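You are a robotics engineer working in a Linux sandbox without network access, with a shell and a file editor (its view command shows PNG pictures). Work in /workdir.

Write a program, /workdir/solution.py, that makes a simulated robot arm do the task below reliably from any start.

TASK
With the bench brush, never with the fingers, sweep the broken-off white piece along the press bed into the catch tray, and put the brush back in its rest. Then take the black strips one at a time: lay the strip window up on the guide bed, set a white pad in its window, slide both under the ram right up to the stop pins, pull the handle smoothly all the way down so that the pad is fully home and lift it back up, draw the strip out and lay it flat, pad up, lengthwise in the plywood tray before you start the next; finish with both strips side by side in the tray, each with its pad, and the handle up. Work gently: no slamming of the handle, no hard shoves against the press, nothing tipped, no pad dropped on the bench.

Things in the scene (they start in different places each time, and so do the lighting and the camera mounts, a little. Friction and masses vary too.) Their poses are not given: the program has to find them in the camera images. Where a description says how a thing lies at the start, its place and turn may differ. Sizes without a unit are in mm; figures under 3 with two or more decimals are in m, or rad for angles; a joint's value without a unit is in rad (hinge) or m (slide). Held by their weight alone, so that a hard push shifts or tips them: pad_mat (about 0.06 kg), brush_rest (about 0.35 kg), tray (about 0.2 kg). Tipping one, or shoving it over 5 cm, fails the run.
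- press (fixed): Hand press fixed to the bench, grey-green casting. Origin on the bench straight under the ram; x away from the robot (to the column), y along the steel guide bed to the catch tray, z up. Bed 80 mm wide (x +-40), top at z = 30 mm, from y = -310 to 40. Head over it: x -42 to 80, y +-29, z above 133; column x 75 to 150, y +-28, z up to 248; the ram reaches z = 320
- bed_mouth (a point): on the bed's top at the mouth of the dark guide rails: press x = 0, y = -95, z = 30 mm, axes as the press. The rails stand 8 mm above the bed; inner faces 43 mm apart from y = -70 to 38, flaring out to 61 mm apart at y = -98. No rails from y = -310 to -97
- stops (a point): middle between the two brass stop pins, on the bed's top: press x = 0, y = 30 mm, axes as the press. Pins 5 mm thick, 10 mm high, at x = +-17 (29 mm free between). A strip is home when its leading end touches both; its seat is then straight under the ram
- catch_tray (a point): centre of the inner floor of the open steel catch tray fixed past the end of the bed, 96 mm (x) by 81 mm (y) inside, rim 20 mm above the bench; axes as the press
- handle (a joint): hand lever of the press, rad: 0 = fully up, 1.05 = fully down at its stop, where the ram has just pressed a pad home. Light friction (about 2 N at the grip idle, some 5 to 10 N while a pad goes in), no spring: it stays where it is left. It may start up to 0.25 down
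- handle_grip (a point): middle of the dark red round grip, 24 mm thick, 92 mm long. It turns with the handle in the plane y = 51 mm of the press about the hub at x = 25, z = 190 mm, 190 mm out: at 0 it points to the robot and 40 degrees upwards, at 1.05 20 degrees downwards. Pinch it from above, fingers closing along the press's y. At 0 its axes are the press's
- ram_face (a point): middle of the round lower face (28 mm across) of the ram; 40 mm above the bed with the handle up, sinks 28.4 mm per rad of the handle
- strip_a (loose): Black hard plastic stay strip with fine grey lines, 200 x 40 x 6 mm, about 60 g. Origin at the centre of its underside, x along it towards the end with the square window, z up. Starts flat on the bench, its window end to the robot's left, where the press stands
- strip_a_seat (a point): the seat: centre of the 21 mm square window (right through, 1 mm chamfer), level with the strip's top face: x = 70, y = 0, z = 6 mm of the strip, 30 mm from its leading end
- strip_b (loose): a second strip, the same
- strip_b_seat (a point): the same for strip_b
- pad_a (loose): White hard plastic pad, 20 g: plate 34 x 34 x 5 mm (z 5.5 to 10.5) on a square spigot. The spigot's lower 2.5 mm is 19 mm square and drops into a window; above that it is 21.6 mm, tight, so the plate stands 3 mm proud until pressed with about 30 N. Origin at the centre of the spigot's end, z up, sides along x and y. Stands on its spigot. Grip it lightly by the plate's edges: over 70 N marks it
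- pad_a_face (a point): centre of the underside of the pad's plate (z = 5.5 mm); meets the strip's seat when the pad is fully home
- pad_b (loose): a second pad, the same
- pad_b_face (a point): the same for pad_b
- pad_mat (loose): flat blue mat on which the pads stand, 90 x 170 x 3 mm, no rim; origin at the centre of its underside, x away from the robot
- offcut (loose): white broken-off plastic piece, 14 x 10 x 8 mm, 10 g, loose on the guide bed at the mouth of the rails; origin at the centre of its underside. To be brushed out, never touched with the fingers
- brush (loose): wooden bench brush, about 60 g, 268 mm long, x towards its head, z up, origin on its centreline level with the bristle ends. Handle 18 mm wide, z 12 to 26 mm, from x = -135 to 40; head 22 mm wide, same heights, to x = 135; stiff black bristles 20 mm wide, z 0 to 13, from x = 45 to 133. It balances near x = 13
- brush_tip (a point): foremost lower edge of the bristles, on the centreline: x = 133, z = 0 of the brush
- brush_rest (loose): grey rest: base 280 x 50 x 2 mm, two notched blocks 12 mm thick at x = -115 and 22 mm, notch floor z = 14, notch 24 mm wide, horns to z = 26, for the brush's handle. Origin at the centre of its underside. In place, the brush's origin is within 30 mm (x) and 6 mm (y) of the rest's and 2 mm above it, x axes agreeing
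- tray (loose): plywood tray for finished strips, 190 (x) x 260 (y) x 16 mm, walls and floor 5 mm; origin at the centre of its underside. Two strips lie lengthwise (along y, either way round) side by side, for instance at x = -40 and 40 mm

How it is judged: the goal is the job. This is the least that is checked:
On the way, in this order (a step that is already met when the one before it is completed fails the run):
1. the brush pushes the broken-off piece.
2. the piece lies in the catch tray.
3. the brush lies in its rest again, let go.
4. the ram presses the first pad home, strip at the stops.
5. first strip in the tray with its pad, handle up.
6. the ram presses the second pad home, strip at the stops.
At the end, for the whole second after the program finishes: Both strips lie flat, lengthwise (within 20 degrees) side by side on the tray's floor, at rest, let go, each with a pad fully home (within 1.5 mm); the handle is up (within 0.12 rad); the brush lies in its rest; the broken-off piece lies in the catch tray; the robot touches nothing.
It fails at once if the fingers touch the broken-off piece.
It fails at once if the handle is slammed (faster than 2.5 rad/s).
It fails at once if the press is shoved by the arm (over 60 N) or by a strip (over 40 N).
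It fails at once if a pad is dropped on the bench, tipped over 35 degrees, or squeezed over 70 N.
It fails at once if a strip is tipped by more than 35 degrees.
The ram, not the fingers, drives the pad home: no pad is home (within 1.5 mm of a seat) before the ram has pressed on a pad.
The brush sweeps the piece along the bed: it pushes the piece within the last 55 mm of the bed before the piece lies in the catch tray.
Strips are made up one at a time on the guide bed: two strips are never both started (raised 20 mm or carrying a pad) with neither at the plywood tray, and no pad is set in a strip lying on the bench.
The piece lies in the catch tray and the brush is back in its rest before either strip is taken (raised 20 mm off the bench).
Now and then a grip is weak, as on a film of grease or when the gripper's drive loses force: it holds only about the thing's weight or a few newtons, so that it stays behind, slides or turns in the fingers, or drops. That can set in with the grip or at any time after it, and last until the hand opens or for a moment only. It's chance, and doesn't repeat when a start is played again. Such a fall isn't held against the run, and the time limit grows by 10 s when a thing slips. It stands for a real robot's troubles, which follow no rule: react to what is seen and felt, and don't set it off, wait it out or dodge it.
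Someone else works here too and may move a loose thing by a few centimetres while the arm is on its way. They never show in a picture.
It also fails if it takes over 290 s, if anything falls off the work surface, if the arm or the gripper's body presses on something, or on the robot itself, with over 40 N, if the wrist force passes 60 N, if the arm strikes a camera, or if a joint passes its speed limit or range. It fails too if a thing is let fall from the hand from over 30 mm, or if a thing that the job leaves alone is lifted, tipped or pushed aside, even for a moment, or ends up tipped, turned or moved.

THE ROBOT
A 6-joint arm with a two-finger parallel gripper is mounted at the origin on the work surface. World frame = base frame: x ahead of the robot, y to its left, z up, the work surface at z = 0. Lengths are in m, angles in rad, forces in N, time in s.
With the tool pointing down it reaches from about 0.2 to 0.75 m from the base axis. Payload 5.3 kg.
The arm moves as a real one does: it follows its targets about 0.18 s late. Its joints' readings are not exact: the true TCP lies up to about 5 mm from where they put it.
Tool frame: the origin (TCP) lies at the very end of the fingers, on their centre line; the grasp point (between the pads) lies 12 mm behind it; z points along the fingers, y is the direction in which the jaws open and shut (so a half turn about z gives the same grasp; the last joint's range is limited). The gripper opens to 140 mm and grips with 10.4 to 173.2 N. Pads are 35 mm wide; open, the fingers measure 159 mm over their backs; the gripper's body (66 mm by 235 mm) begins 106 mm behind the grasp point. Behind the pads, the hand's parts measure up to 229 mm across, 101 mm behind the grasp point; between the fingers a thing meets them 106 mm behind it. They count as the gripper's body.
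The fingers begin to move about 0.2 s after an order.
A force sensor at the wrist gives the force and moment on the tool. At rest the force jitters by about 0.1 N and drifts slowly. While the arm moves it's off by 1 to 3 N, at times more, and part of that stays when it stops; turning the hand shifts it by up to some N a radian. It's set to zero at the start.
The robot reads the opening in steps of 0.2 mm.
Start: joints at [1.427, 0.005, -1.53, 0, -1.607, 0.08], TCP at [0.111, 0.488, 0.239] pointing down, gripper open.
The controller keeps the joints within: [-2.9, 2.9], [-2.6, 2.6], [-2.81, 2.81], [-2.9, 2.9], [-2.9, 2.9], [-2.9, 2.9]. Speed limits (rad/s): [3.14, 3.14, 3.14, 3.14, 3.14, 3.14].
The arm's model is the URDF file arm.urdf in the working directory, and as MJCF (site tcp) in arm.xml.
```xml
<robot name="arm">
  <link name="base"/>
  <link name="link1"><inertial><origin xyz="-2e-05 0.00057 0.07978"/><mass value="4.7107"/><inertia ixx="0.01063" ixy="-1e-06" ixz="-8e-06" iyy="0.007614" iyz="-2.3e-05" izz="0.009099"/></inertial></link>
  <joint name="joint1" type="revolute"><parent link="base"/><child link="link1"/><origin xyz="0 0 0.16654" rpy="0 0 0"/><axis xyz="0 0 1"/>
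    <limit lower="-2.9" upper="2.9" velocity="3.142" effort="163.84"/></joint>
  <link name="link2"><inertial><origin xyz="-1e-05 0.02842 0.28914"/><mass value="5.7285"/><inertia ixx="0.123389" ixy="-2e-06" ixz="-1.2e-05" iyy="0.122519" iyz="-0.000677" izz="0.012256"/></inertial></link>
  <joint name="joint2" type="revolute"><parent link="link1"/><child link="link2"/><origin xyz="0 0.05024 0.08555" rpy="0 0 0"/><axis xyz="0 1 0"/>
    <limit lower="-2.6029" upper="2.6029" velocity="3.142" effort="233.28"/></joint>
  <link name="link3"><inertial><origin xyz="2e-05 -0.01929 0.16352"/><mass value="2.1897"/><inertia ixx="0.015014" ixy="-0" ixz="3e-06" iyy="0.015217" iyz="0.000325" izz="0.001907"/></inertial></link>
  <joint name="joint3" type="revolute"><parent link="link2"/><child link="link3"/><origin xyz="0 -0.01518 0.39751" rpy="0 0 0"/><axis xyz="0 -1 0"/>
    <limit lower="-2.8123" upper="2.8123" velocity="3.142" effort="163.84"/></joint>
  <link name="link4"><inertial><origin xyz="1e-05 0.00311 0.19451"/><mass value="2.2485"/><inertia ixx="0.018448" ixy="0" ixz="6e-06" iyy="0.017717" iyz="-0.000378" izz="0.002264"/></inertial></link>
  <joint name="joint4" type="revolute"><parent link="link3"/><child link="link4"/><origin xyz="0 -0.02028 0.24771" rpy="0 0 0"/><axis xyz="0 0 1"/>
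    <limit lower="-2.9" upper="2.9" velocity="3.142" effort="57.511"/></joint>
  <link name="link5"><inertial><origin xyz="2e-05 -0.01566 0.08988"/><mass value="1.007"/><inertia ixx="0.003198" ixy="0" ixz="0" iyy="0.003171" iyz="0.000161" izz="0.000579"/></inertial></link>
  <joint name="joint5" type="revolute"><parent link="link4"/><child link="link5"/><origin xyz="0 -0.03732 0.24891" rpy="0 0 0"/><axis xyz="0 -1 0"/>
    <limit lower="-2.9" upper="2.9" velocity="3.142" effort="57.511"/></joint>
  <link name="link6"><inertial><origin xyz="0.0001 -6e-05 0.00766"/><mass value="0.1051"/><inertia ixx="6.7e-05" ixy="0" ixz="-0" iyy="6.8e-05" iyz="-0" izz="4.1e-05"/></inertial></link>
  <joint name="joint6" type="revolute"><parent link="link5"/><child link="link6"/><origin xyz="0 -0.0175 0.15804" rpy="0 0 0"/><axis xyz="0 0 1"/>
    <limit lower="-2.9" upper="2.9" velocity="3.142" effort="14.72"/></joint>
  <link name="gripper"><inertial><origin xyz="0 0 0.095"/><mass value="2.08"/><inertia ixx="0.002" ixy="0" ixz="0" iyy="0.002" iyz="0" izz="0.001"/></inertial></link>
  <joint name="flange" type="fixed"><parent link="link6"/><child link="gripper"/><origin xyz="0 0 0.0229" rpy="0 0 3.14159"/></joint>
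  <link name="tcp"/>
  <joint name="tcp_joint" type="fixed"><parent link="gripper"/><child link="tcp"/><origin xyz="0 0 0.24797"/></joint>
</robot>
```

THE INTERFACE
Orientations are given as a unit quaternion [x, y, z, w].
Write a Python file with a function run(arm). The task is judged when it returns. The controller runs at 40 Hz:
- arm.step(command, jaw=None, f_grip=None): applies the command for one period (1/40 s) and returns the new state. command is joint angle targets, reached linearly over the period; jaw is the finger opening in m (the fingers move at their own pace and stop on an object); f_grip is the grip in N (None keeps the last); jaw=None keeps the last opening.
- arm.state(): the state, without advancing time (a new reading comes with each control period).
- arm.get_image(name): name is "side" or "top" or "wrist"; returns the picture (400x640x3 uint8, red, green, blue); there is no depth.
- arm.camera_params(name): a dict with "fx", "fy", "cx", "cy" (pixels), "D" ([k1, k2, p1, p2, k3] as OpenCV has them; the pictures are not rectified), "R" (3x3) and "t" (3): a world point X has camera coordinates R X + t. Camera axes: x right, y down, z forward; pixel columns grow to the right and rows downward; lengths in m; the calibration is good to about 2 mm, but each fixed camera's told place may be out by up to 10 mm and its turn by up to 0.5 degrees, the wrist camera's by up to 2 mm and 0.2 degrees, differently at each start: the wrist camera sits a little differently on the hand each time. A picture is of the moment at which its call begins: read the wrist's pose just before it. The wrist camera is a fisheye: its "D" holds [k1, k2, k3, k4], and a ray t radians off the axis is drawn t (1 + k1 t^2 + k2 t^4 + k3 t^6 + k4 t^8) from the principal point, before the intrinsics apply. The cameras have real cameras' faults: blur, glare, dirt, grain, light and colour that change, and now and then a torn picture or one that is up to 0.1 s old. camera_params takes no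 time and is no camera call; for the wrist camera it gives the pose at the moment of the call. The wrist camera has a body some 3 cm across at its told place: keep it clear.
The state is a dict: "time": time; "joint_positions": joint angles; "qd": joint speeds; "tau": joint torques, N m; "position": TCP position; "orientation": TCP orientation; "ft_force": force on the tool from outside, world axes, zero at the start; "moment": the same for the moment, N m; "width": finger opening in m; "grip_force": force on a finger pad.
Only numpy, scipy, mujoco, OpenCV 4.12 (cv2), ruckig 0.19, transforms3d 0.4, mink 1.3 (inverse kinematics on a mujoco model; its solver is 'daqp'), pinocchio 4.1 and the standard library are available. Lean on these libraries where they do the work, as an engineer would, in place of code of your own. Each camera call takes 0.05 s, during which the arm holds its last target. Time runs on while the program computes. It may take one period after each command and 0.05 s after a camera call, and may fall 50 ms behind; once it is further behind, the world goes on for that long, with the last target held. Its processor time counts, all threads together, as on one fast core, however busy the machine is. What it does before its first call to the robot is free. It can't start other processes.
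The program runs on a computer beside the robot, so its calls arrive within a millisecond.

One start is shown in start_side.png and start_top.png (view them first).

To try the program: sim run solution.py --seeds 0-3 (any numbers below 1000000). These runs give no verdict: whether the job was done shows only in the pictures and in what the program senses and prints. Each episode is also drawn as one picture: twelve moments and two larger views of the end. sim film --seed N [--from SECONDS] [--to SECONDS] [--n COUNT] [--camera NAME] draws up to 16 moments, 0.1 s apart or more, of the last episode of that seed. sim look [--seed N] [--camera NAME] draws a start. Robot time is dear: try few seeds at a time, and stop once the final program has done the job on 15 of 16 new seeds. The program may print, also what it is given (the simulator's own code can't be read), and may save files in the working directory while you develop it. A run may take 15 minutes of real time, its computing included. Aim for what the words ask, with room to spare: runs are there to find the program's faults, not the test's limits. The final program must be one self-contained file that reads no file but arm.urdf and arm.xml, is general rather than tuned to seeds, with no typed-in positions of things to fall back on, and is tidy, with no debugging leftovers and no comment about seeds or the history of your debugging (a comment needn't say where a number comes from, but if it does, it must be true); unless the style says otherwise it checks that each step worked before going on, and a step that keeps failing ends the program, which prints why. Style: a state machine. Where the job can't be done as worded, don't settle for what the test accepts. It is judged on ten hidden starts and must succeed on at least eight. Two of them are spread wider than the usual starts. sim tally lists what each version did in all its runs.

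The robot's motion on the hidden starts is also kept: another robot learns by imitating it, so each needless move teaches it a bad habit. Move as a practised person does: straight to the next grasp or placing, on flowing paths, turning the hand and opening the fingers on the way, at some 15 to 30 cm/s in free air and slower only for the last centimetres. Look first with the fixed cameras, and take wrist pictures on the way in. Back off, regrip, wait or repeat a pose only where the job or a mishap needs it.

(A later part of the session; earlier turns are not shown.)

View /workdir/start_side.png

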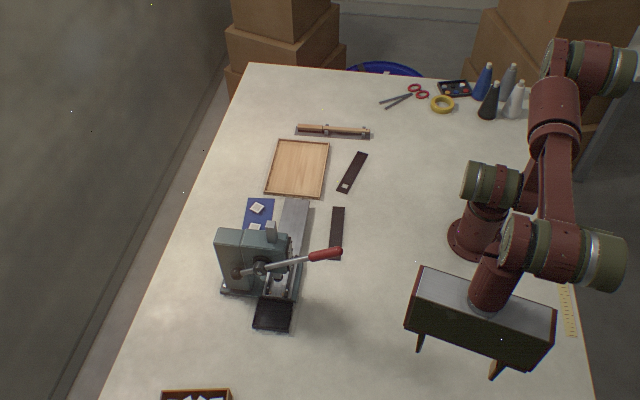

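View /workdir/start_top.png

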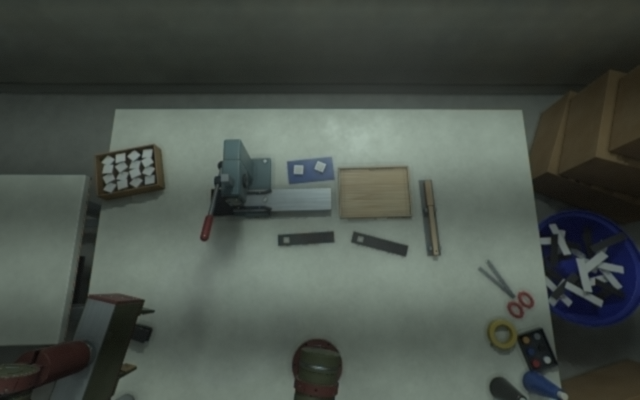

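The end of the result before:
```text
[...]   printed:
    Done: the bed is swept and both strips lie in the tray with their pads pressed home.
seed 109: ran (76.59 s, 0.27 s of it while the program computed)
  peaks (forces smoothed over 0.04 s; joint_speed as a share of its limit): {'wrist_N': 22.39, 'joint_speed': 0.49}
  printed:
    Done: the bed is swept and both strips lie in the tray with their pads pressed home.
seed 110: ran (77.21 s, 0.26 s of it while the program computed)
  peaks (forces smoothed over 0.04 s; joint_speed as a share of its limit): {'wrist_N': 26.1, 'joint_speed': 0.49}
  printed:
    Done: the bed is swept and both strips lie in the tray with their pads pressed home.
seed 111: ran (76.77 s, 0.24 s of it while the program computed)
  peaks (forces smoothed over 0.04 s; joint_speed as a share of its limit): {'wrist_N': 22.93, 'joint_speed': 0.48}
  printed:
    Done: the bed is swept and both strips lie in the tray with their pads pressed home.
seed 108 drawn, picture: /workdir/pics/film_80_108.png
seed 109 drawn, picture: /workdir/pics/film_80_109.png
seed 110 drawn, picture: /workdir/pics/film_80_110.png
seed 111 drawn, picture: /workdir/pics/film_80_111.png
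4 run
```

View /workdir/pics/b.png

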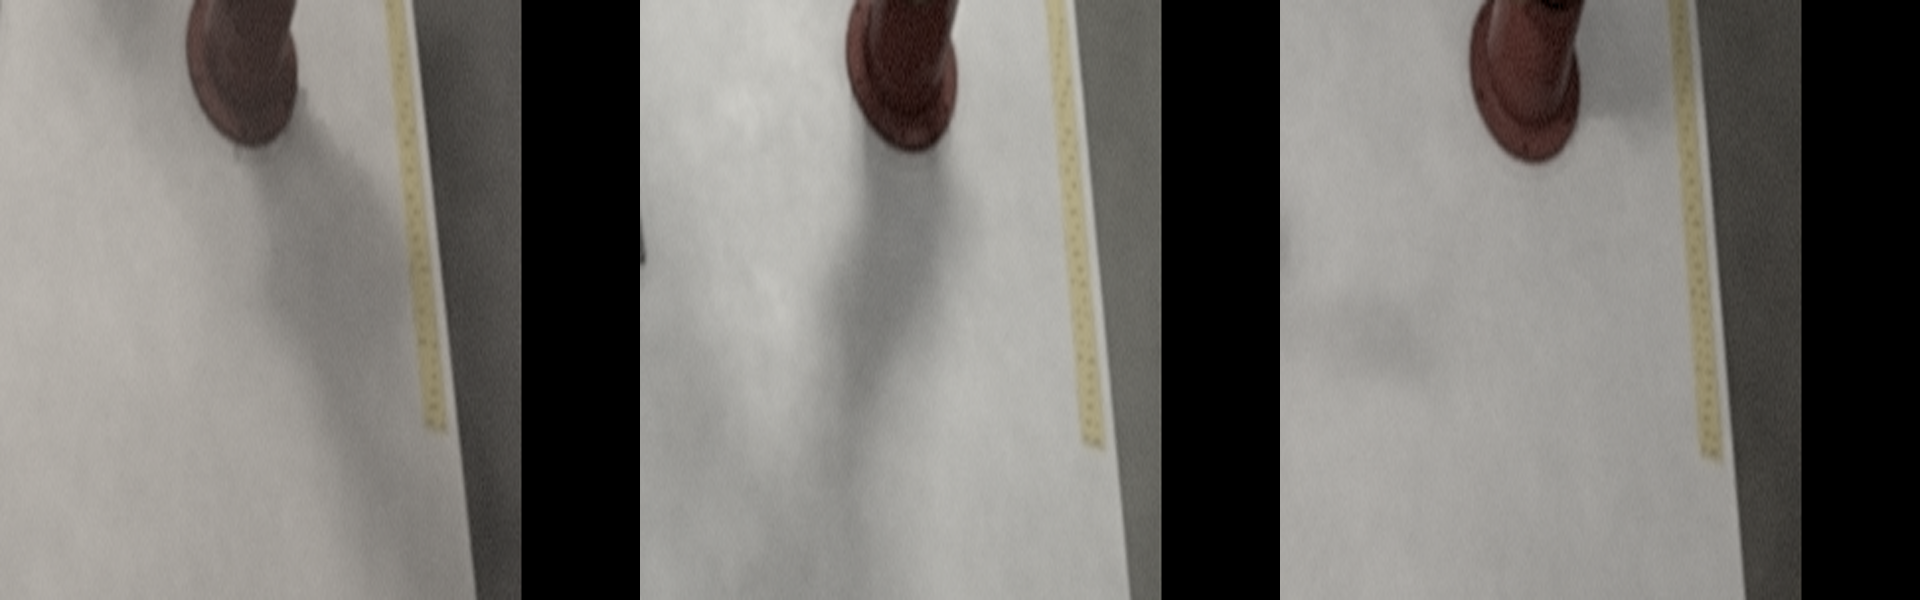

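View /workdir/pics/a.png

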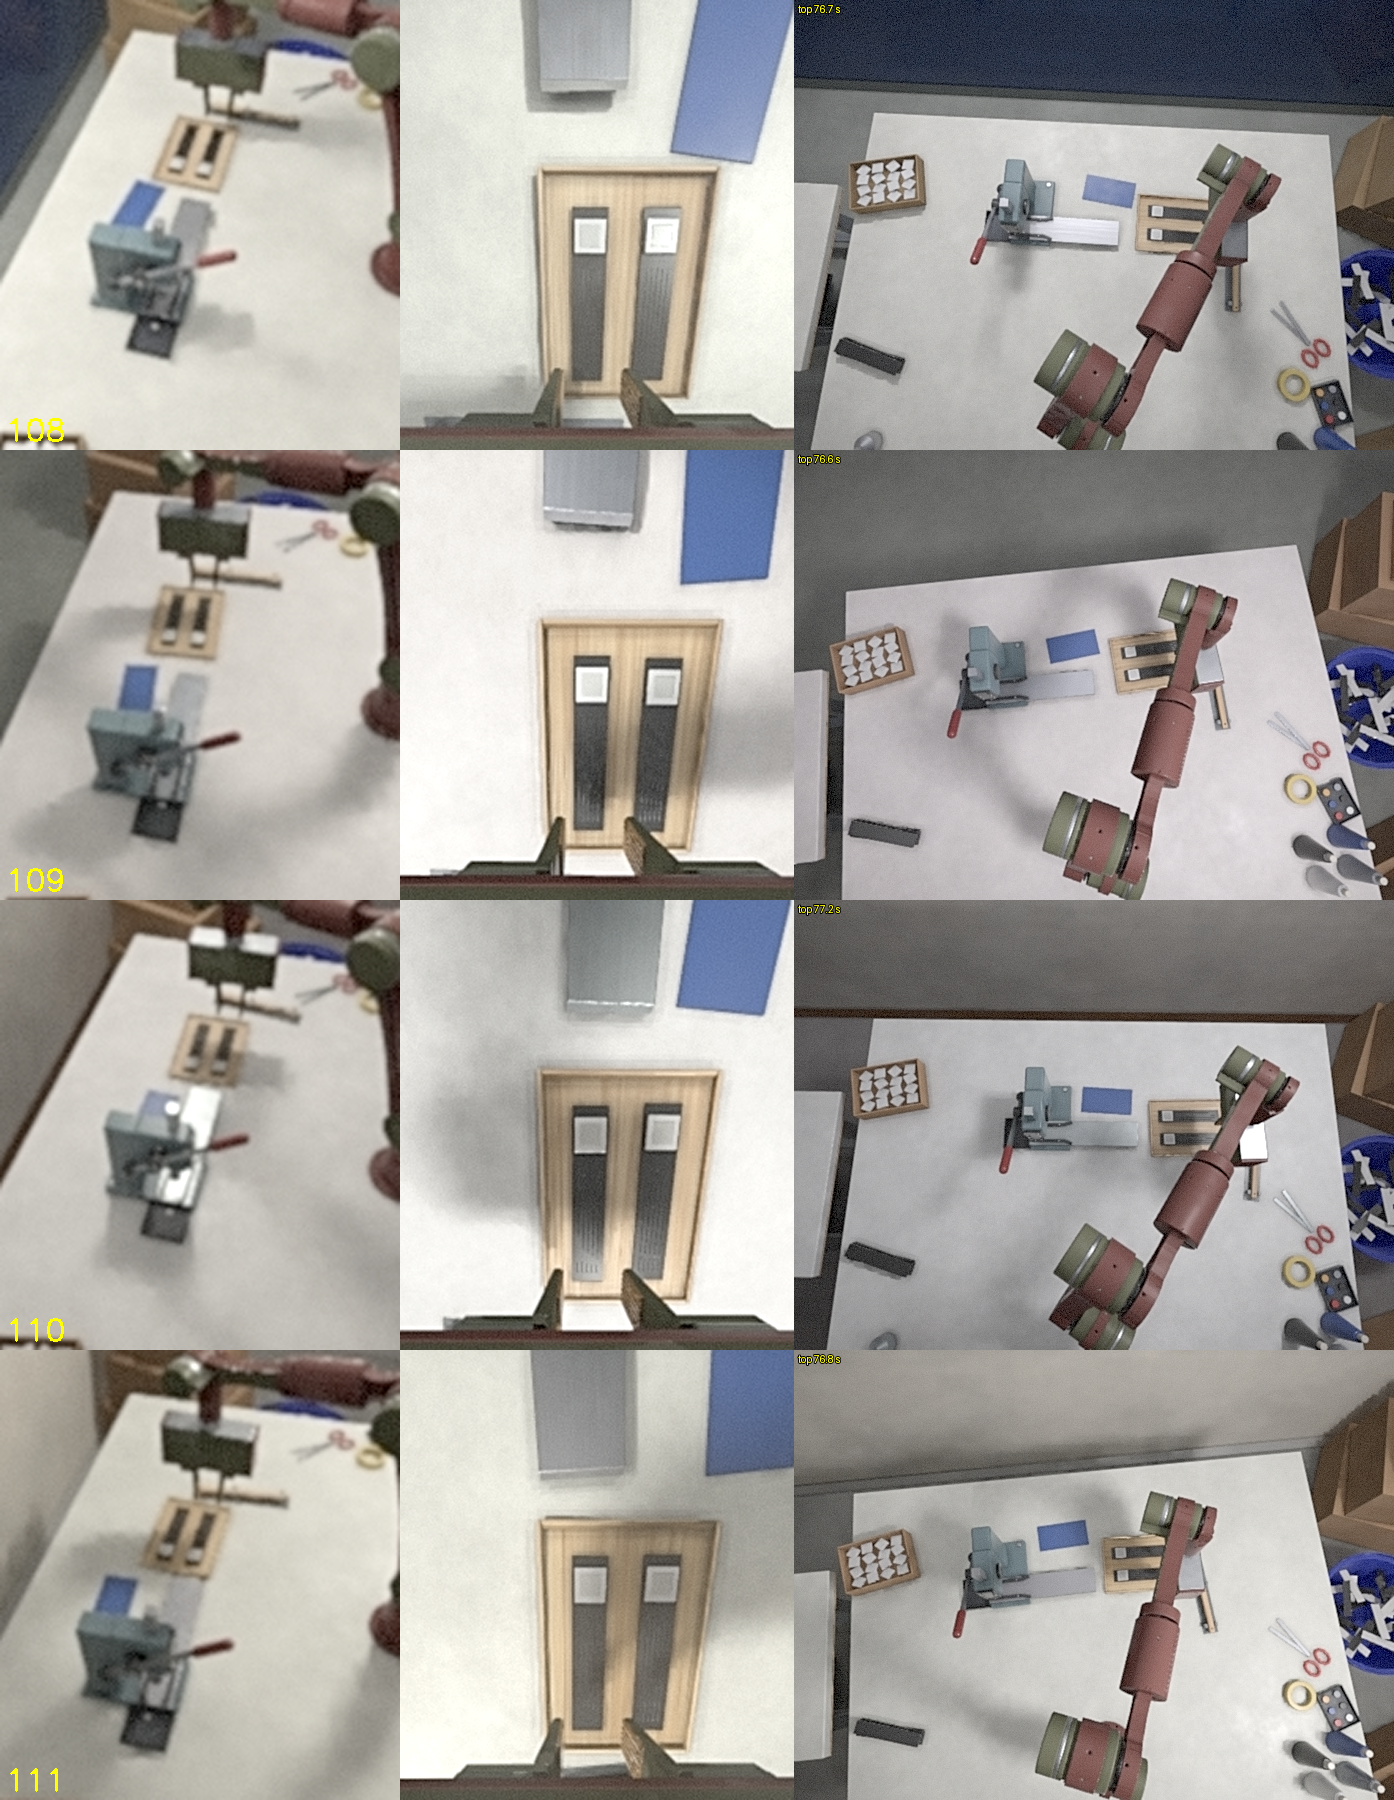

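```bash
cd /workdir && sim run solution.py --seeds 112-115; python dev/ends.py 112 113 114 115; for s in $(seq 100 115); do sim film --seed $s --from 74 --to 74 --n 1 --camera side >/dev/null; done; python -c "
import cv2,glob,os,numpy as np
ims=[]
for s in range(100,116):
    i=cv2.imread(max(glob.glob(f'pics/part_*_{s}.png'),key=os.path.getmtime))[285:405,190:320]
    i=cv2.resize((255*np.clip(i/np.percentile(i,99),0,1)**.7).astype(np.uint8),(433,400),interpolation=cv2.INTER_CUBIC);cv2.putText(i,str(s),(5,390),0,1,(0,0,255),2);ims.append(i)
cv2.imwrite('pics/b.png',np.vstack([np.hstack(ims[k:k+4]) for k in range(0,16,4)]))"
```

View /workdir/pics/a.png

View /workdir/pics/b.png

```text
seed 112: ran (83.58 s, 0.26 s of it while the program computed)
  peaks (forces smoothed over 0.04 s; joint_speed as a share of its limit): {'wrist_N': 22.69, 'joint_speed': 0.48}
  printed:
    bring_pad: it slipped from the fingers; trying again.
    Done: the bed is swept and both strips lie in the tray with their pads pressed home.
seed 113: ran (78.25 s, 0.25 s of it while the program computed)
  peaks (forces smoothed over 0.04 s; joint_speed as a share of its limit): {'wrist_N': 23.52, 'joint_speed': 0.48}
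  printed:
    Done: the bed is swept and both strips lie in the tray with their pads pressed home.
seed 114: ran (79.08 s, 0.31 s of it while the program computed)
  peaks (forces smoothed over 0.04 s; joint_speed as a share of its limit): {'wrist_N': 22.42, 'joint_speed': 0.48}
  printed:
    slide_in: the strip was not felt to reach the stops; trying again.
    Done: the bed is swept and both strips lie in the tray with their pads pressed home.
seed 115: ran (75.64 s, 0.24 s of it while the program computed)
  peaks (forces smoothed over 0.04 s; joint_speed as a share of its limit): {'wrist_N': 22.35, 'joint_speed': 0.48}
  printed:
    Done: the bed is swept and both strips lie in the tray with their pads pressed home.
seed 112 drawn, picture: /workdir/pics/film_84_112.png
seed 113 drawn, picture: /workdir/pics/film_84_113.png
seed 114 drawn, picture: /workdir/pics/film_84_114.png
seed 115 drawn, picture: /workdir/pics/film_84_115.png
4 run
```

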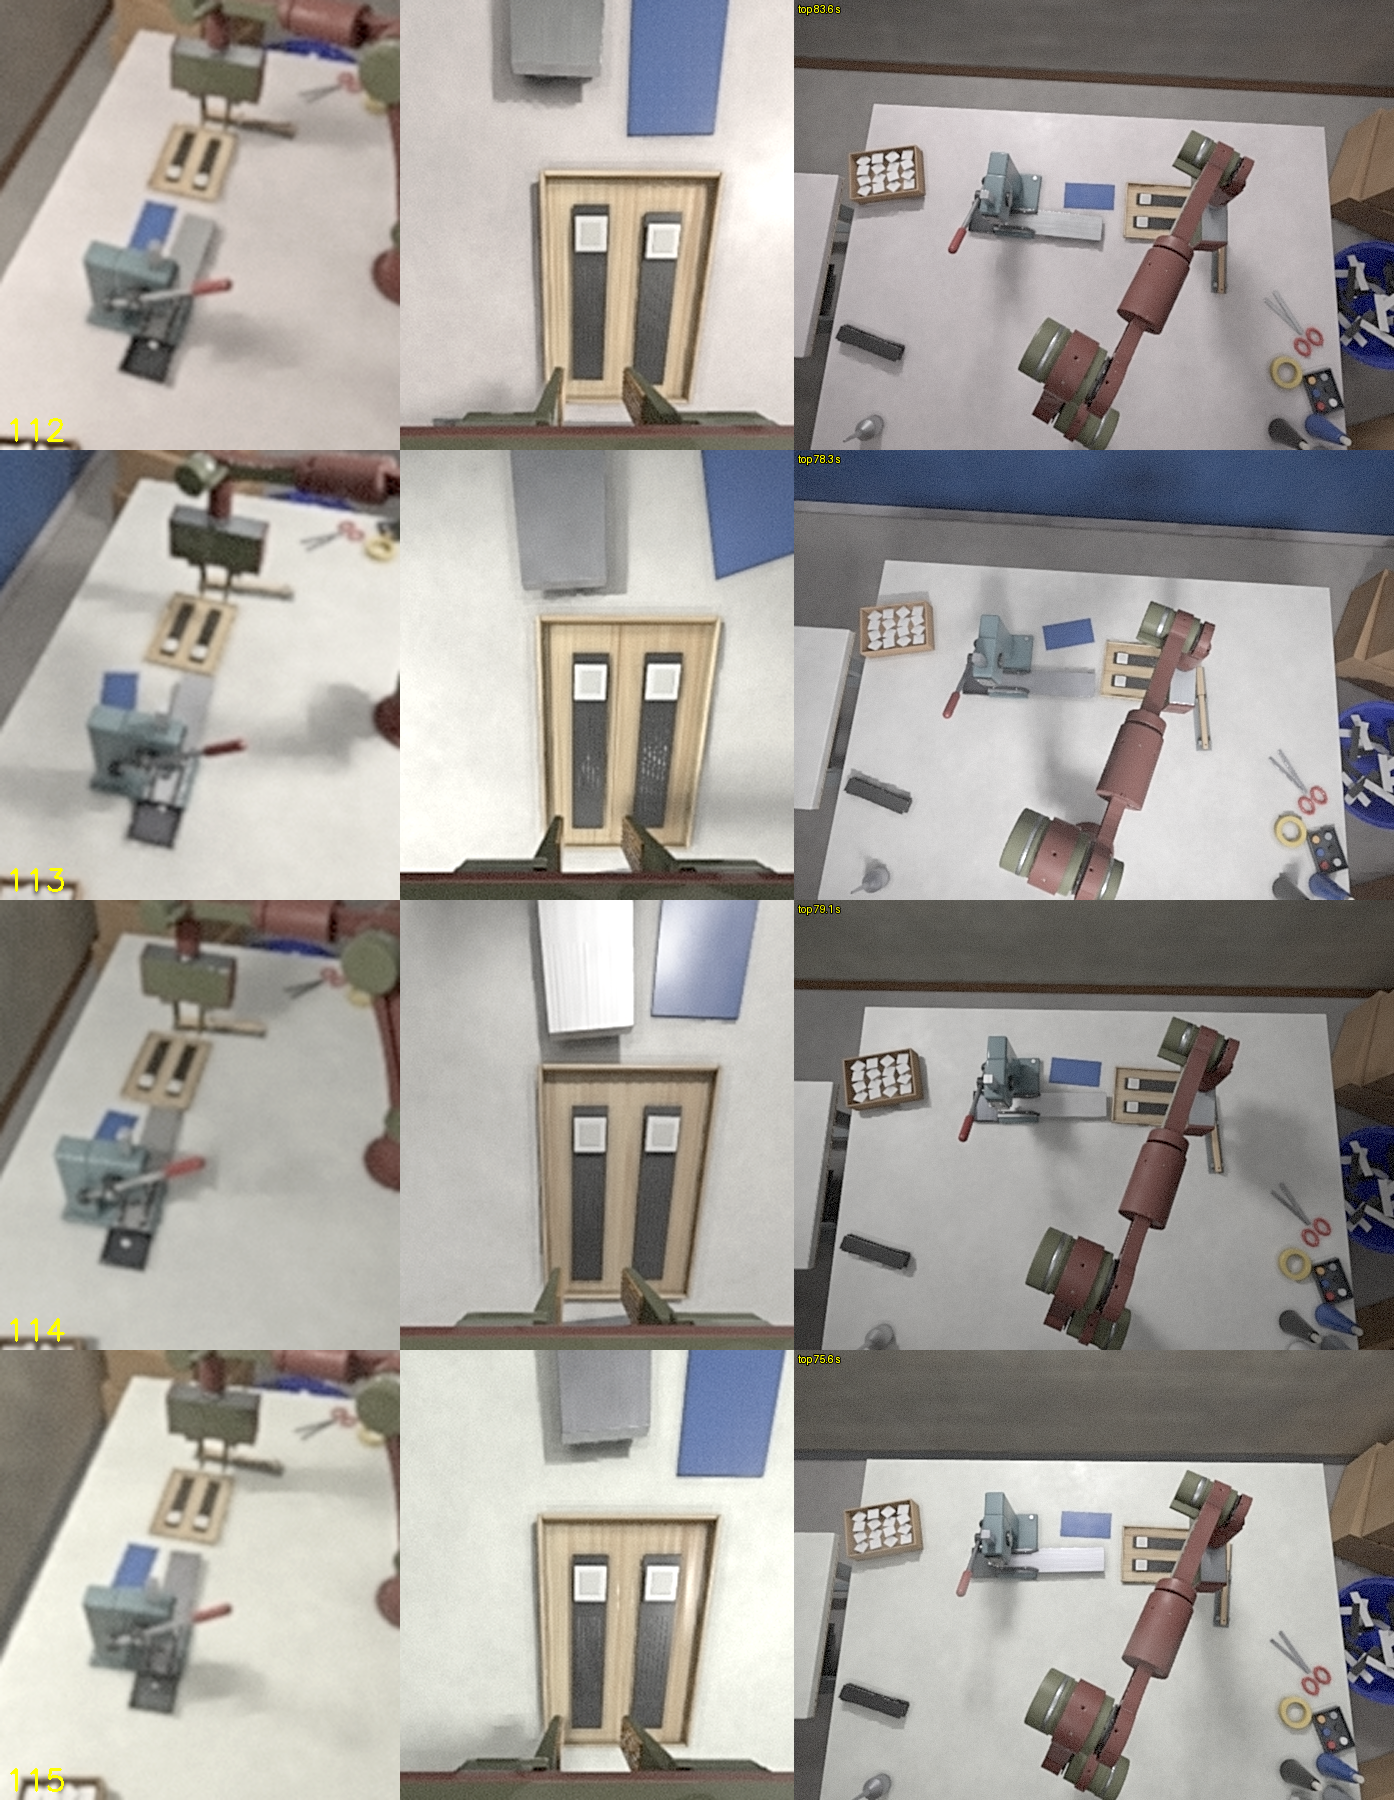

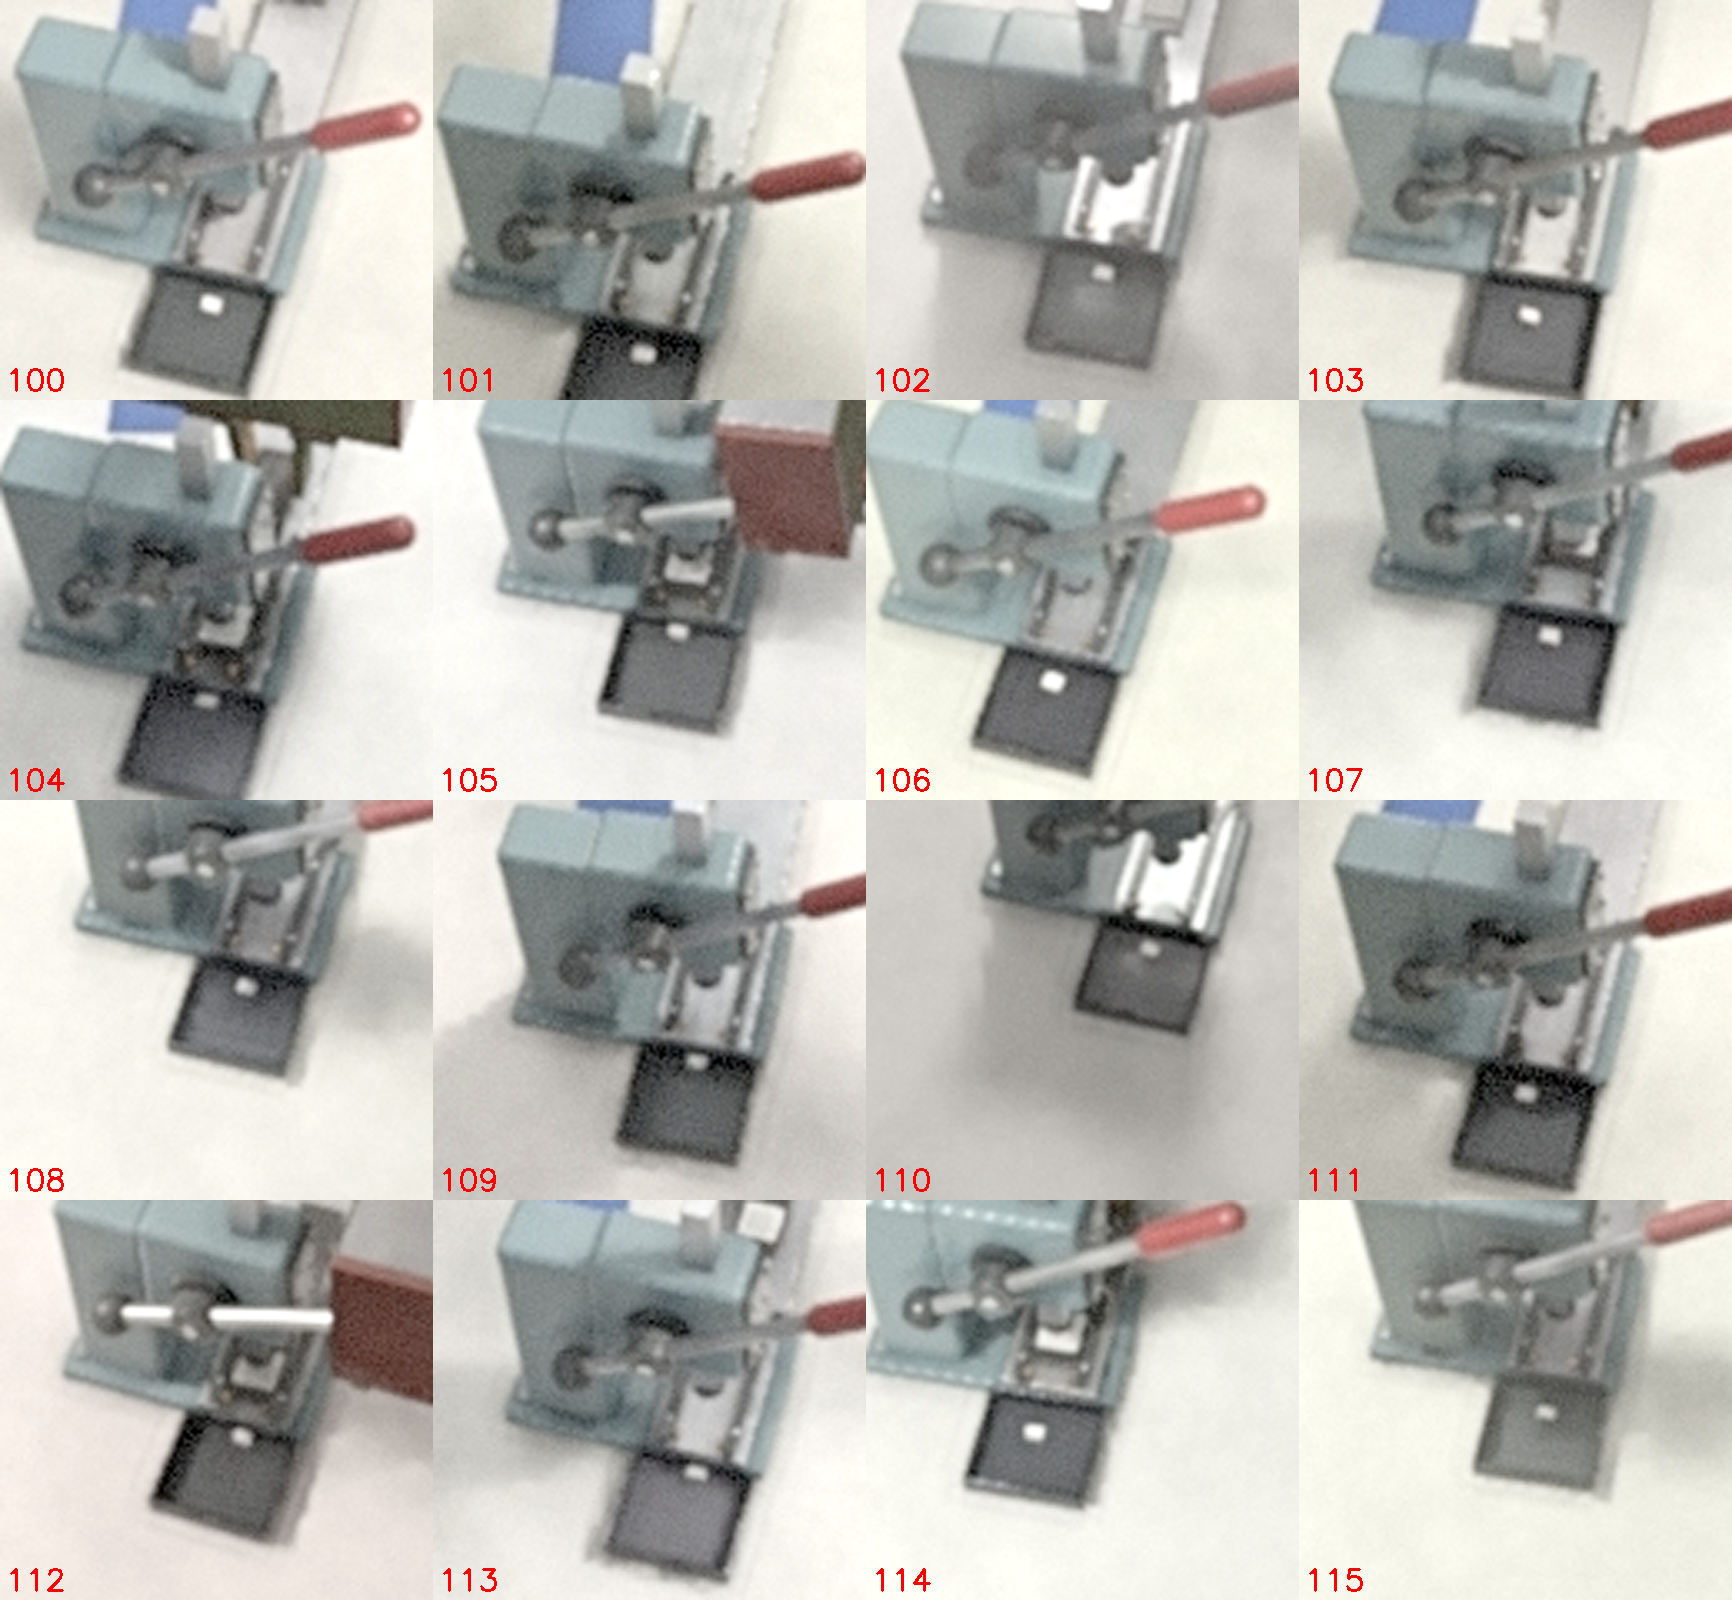

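```bash
cd /workdir && for s in 105 112; do sim film --seed $s --from 22 --to 29.5 --n 16 --camera wrist; sim film --seed $s --from 51 --to 60 --n 16 --camera wrist; done | awk '{print $2}' > /tmp/f; python -c "
import cv2,numpy as np
I=[cv2.imread(l.strip()) for l in open('/tmp/f')]
cv2.imwrite('pics/a.png',np.vstack([np.hstack(I[:2]),np.hstack(I[2:])]))"; sim tally | tail -12; md5sum solution.py
```

View /workdir/pics/a.png

```text
version 17, dev/dropper.py: 1 runs, on seeds 15; peak wrist force 37 N, highest fall 19 mm, largest shift of a thing to be left alone 0 mm
version 18, dev/dropper.py: 1 runs, on seeds 16; peak wrist force 60 N, highest fall 27 mm, largest shift of a thing to be left alone 1 mm
version 19, dev/dropper.py: 1 runs, on seeds 16; peak wrist force 28 N, highest fall 17 mm, largest shift of a thing to be left alone 1 mm
version 20, dev/dropper.py: 1 runs, on seeds 17; peak wrist force 6 N, highest fall 18 mm, largest shift of a thing to be left alone 0 mm
version 21, dev/dropper.py: 1 runs, on seeds 17; peak wrist force 25 N, highest fall 23 mm, largest shift of a thing to be left alone 0 mm
version 22, dev/dropper.py: 1 runs, on seeds 17; peak wrist force 6 N, highest fall 13 mm, largest shift of a thing to be left alone 0 mm
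version 23, dev/dropper.py: 1 runs, on seeds 18; peak wrist force 22 N, highest fall 29 mm, largest shift of a thing to be left alone 1 mm
version 24, dev/dropper.py: 1 runs, on seeds 19; peak wrist force 42 N, highest fall 14 mm, largest shift of a thing to be left alone 0 mm
version 25, dev/logged.py: 4 runs, on seeds 20-23; peak wrist force 25 N, highest fall 12 mm, largest shift of a thing to be left alone 0 mm
version 26, dev/logged.py: 4 runs, on seeds 20,24-26; peak wrist force 25 N, highest fall 11 mm, largest shift of a thing to be left alone 0 mm
version 27, dev/logged.py: 4 runs, on seeds 26-29; peak wrist force 24 N, highest fall 11 mm, largest shift of a thing to be left alone 0 mm
version 28, solution.py as it stands: 16 runs, on seeds 100-115; peak wrist force 26 N, highest fall 11 mm, largest shift of a thing to be left alone 0 mm
72bdd59b3c1053fc497610fb865f5a59  solution.py
```

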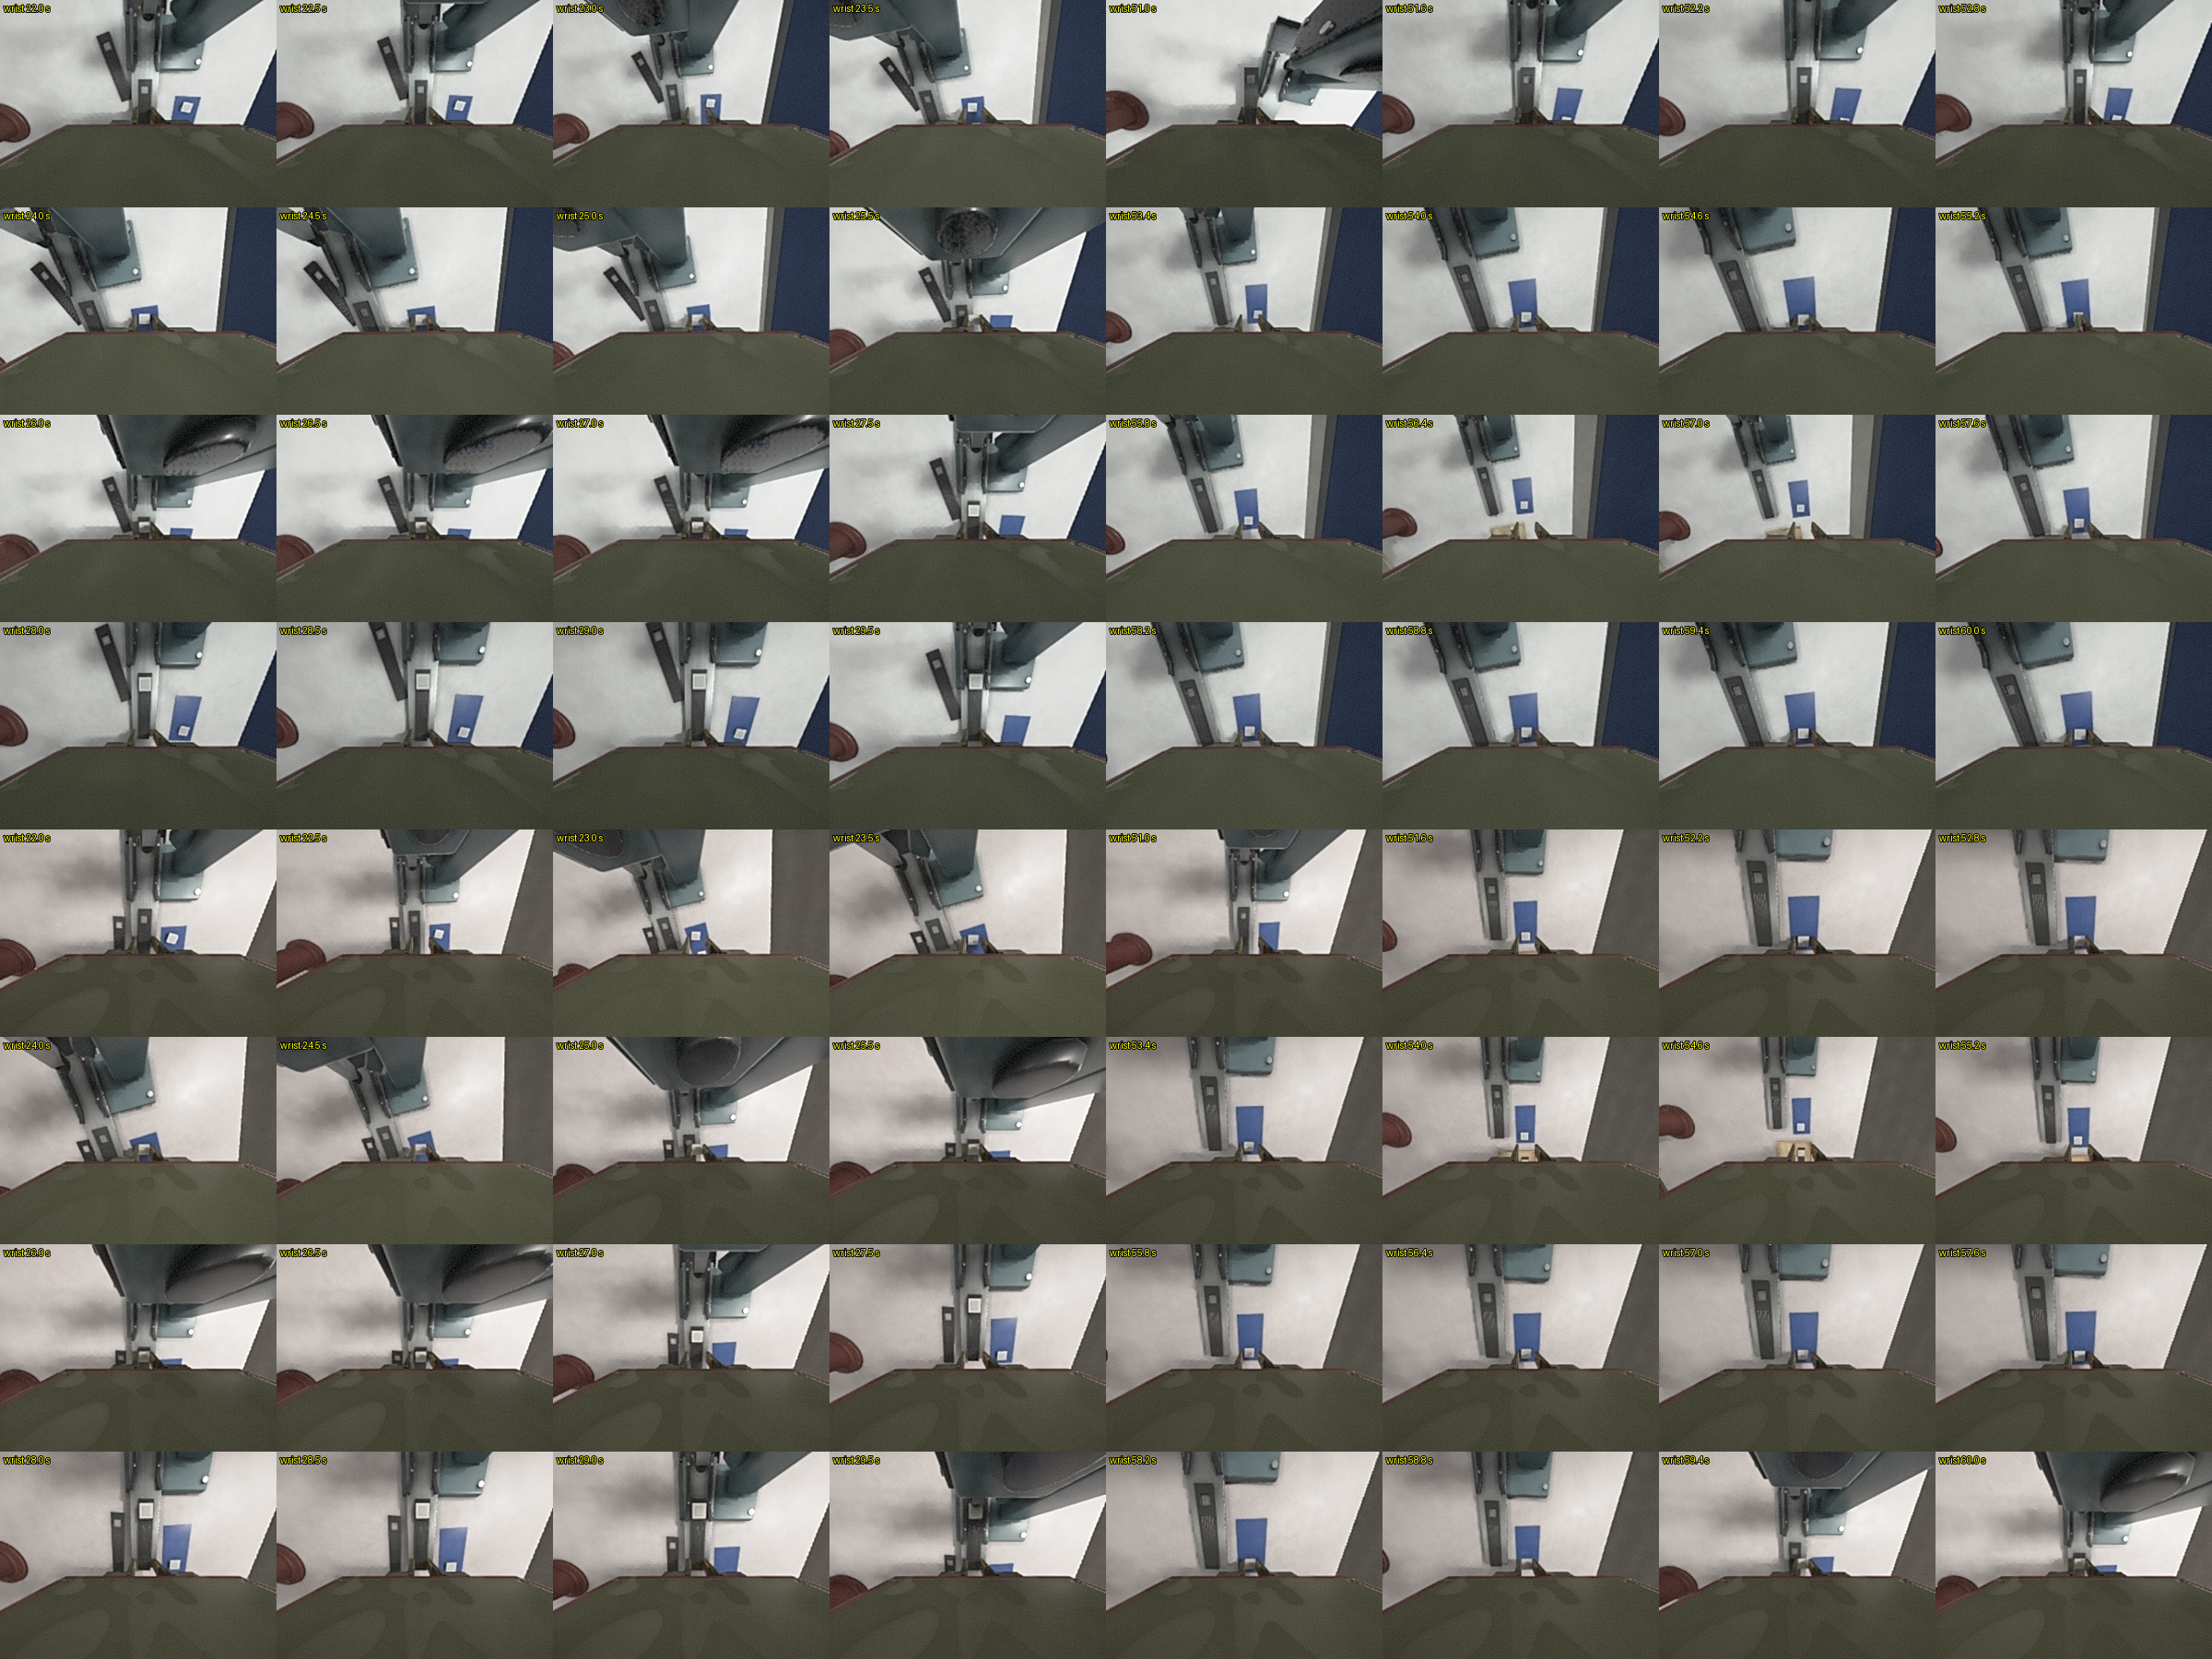

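```bash
cd /workdir && sim tally | head -20
```

```text
versions 1-16: 48 runs
version 17, dev/dropper.py: 1 runs, on seeds 15; peak wrist force 37 N, highest fall 19 mm, largest shift of a thing to be left alone 0 mm
version 18, dev/dropper.py: 1 runs, on seeds 16; peak wrist force 60 N, highest fall 27 mm, largest shift of a thing to be left alone 1 mm
version 19, dev/dropper.py: 1 runs, on seeds 16; peak wrist force 28 N, highest fall 17 mm, largest shift of a thing to be left alone 1 mm
version 20, dev/dropper.py: 1 runs, on seeds 17; peak wrist force 6 N, highest fall 18 mm, largest shift of a thing to be left alone 0 mm
version 21, dev/dropper.py: 1 runs, on seeds 17; peak wrist force 25 N, highest fall 23 mm, largest shift of a thing to be left alone 0 mm
version 22, dev/dropper.py: 1 runs, on seeds 17; peak wrist force 6 N, highest fall 13 mm, largest shift of a thing to be left alone 0 mm
version 23, dev/dropper.py: 1 runs, on seeds 18; peak wrist force 22 N, highest fall 29 mm, largest shift of a thing to be left alone 1 mm
version 24, dev/dropper.py: 1 runs, on seeds 19; peak wrist force 42 N, highest fall 14 mm, largest shift of a thing to be left alone 0 mm
version 25, dev/logged.py: 4 runs, on seeds 20-23; peak wrist force 25 N, highest fall 12 mm, largest shift of a thing to be left alone 0 mm
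version 26, dev/logged.py: 4 runs, on seeds 20,24-26; peak wrist force 25 N, highest fall 11 mm, largest shift of a thing to be left alone 0 mm
version 27, dev/logged.py: 4 runs, on seeds 26-29; peak wrist force 24 N, highest fall 11 mm, largest shift of a thing to be left alone 0 mm
version 28, solution.py as it stands: 16 runs, on seeds 100-115; peak wrist force 26 N, highest fall 11 mm, largest shift of a thing to be left alone 0 mm
```

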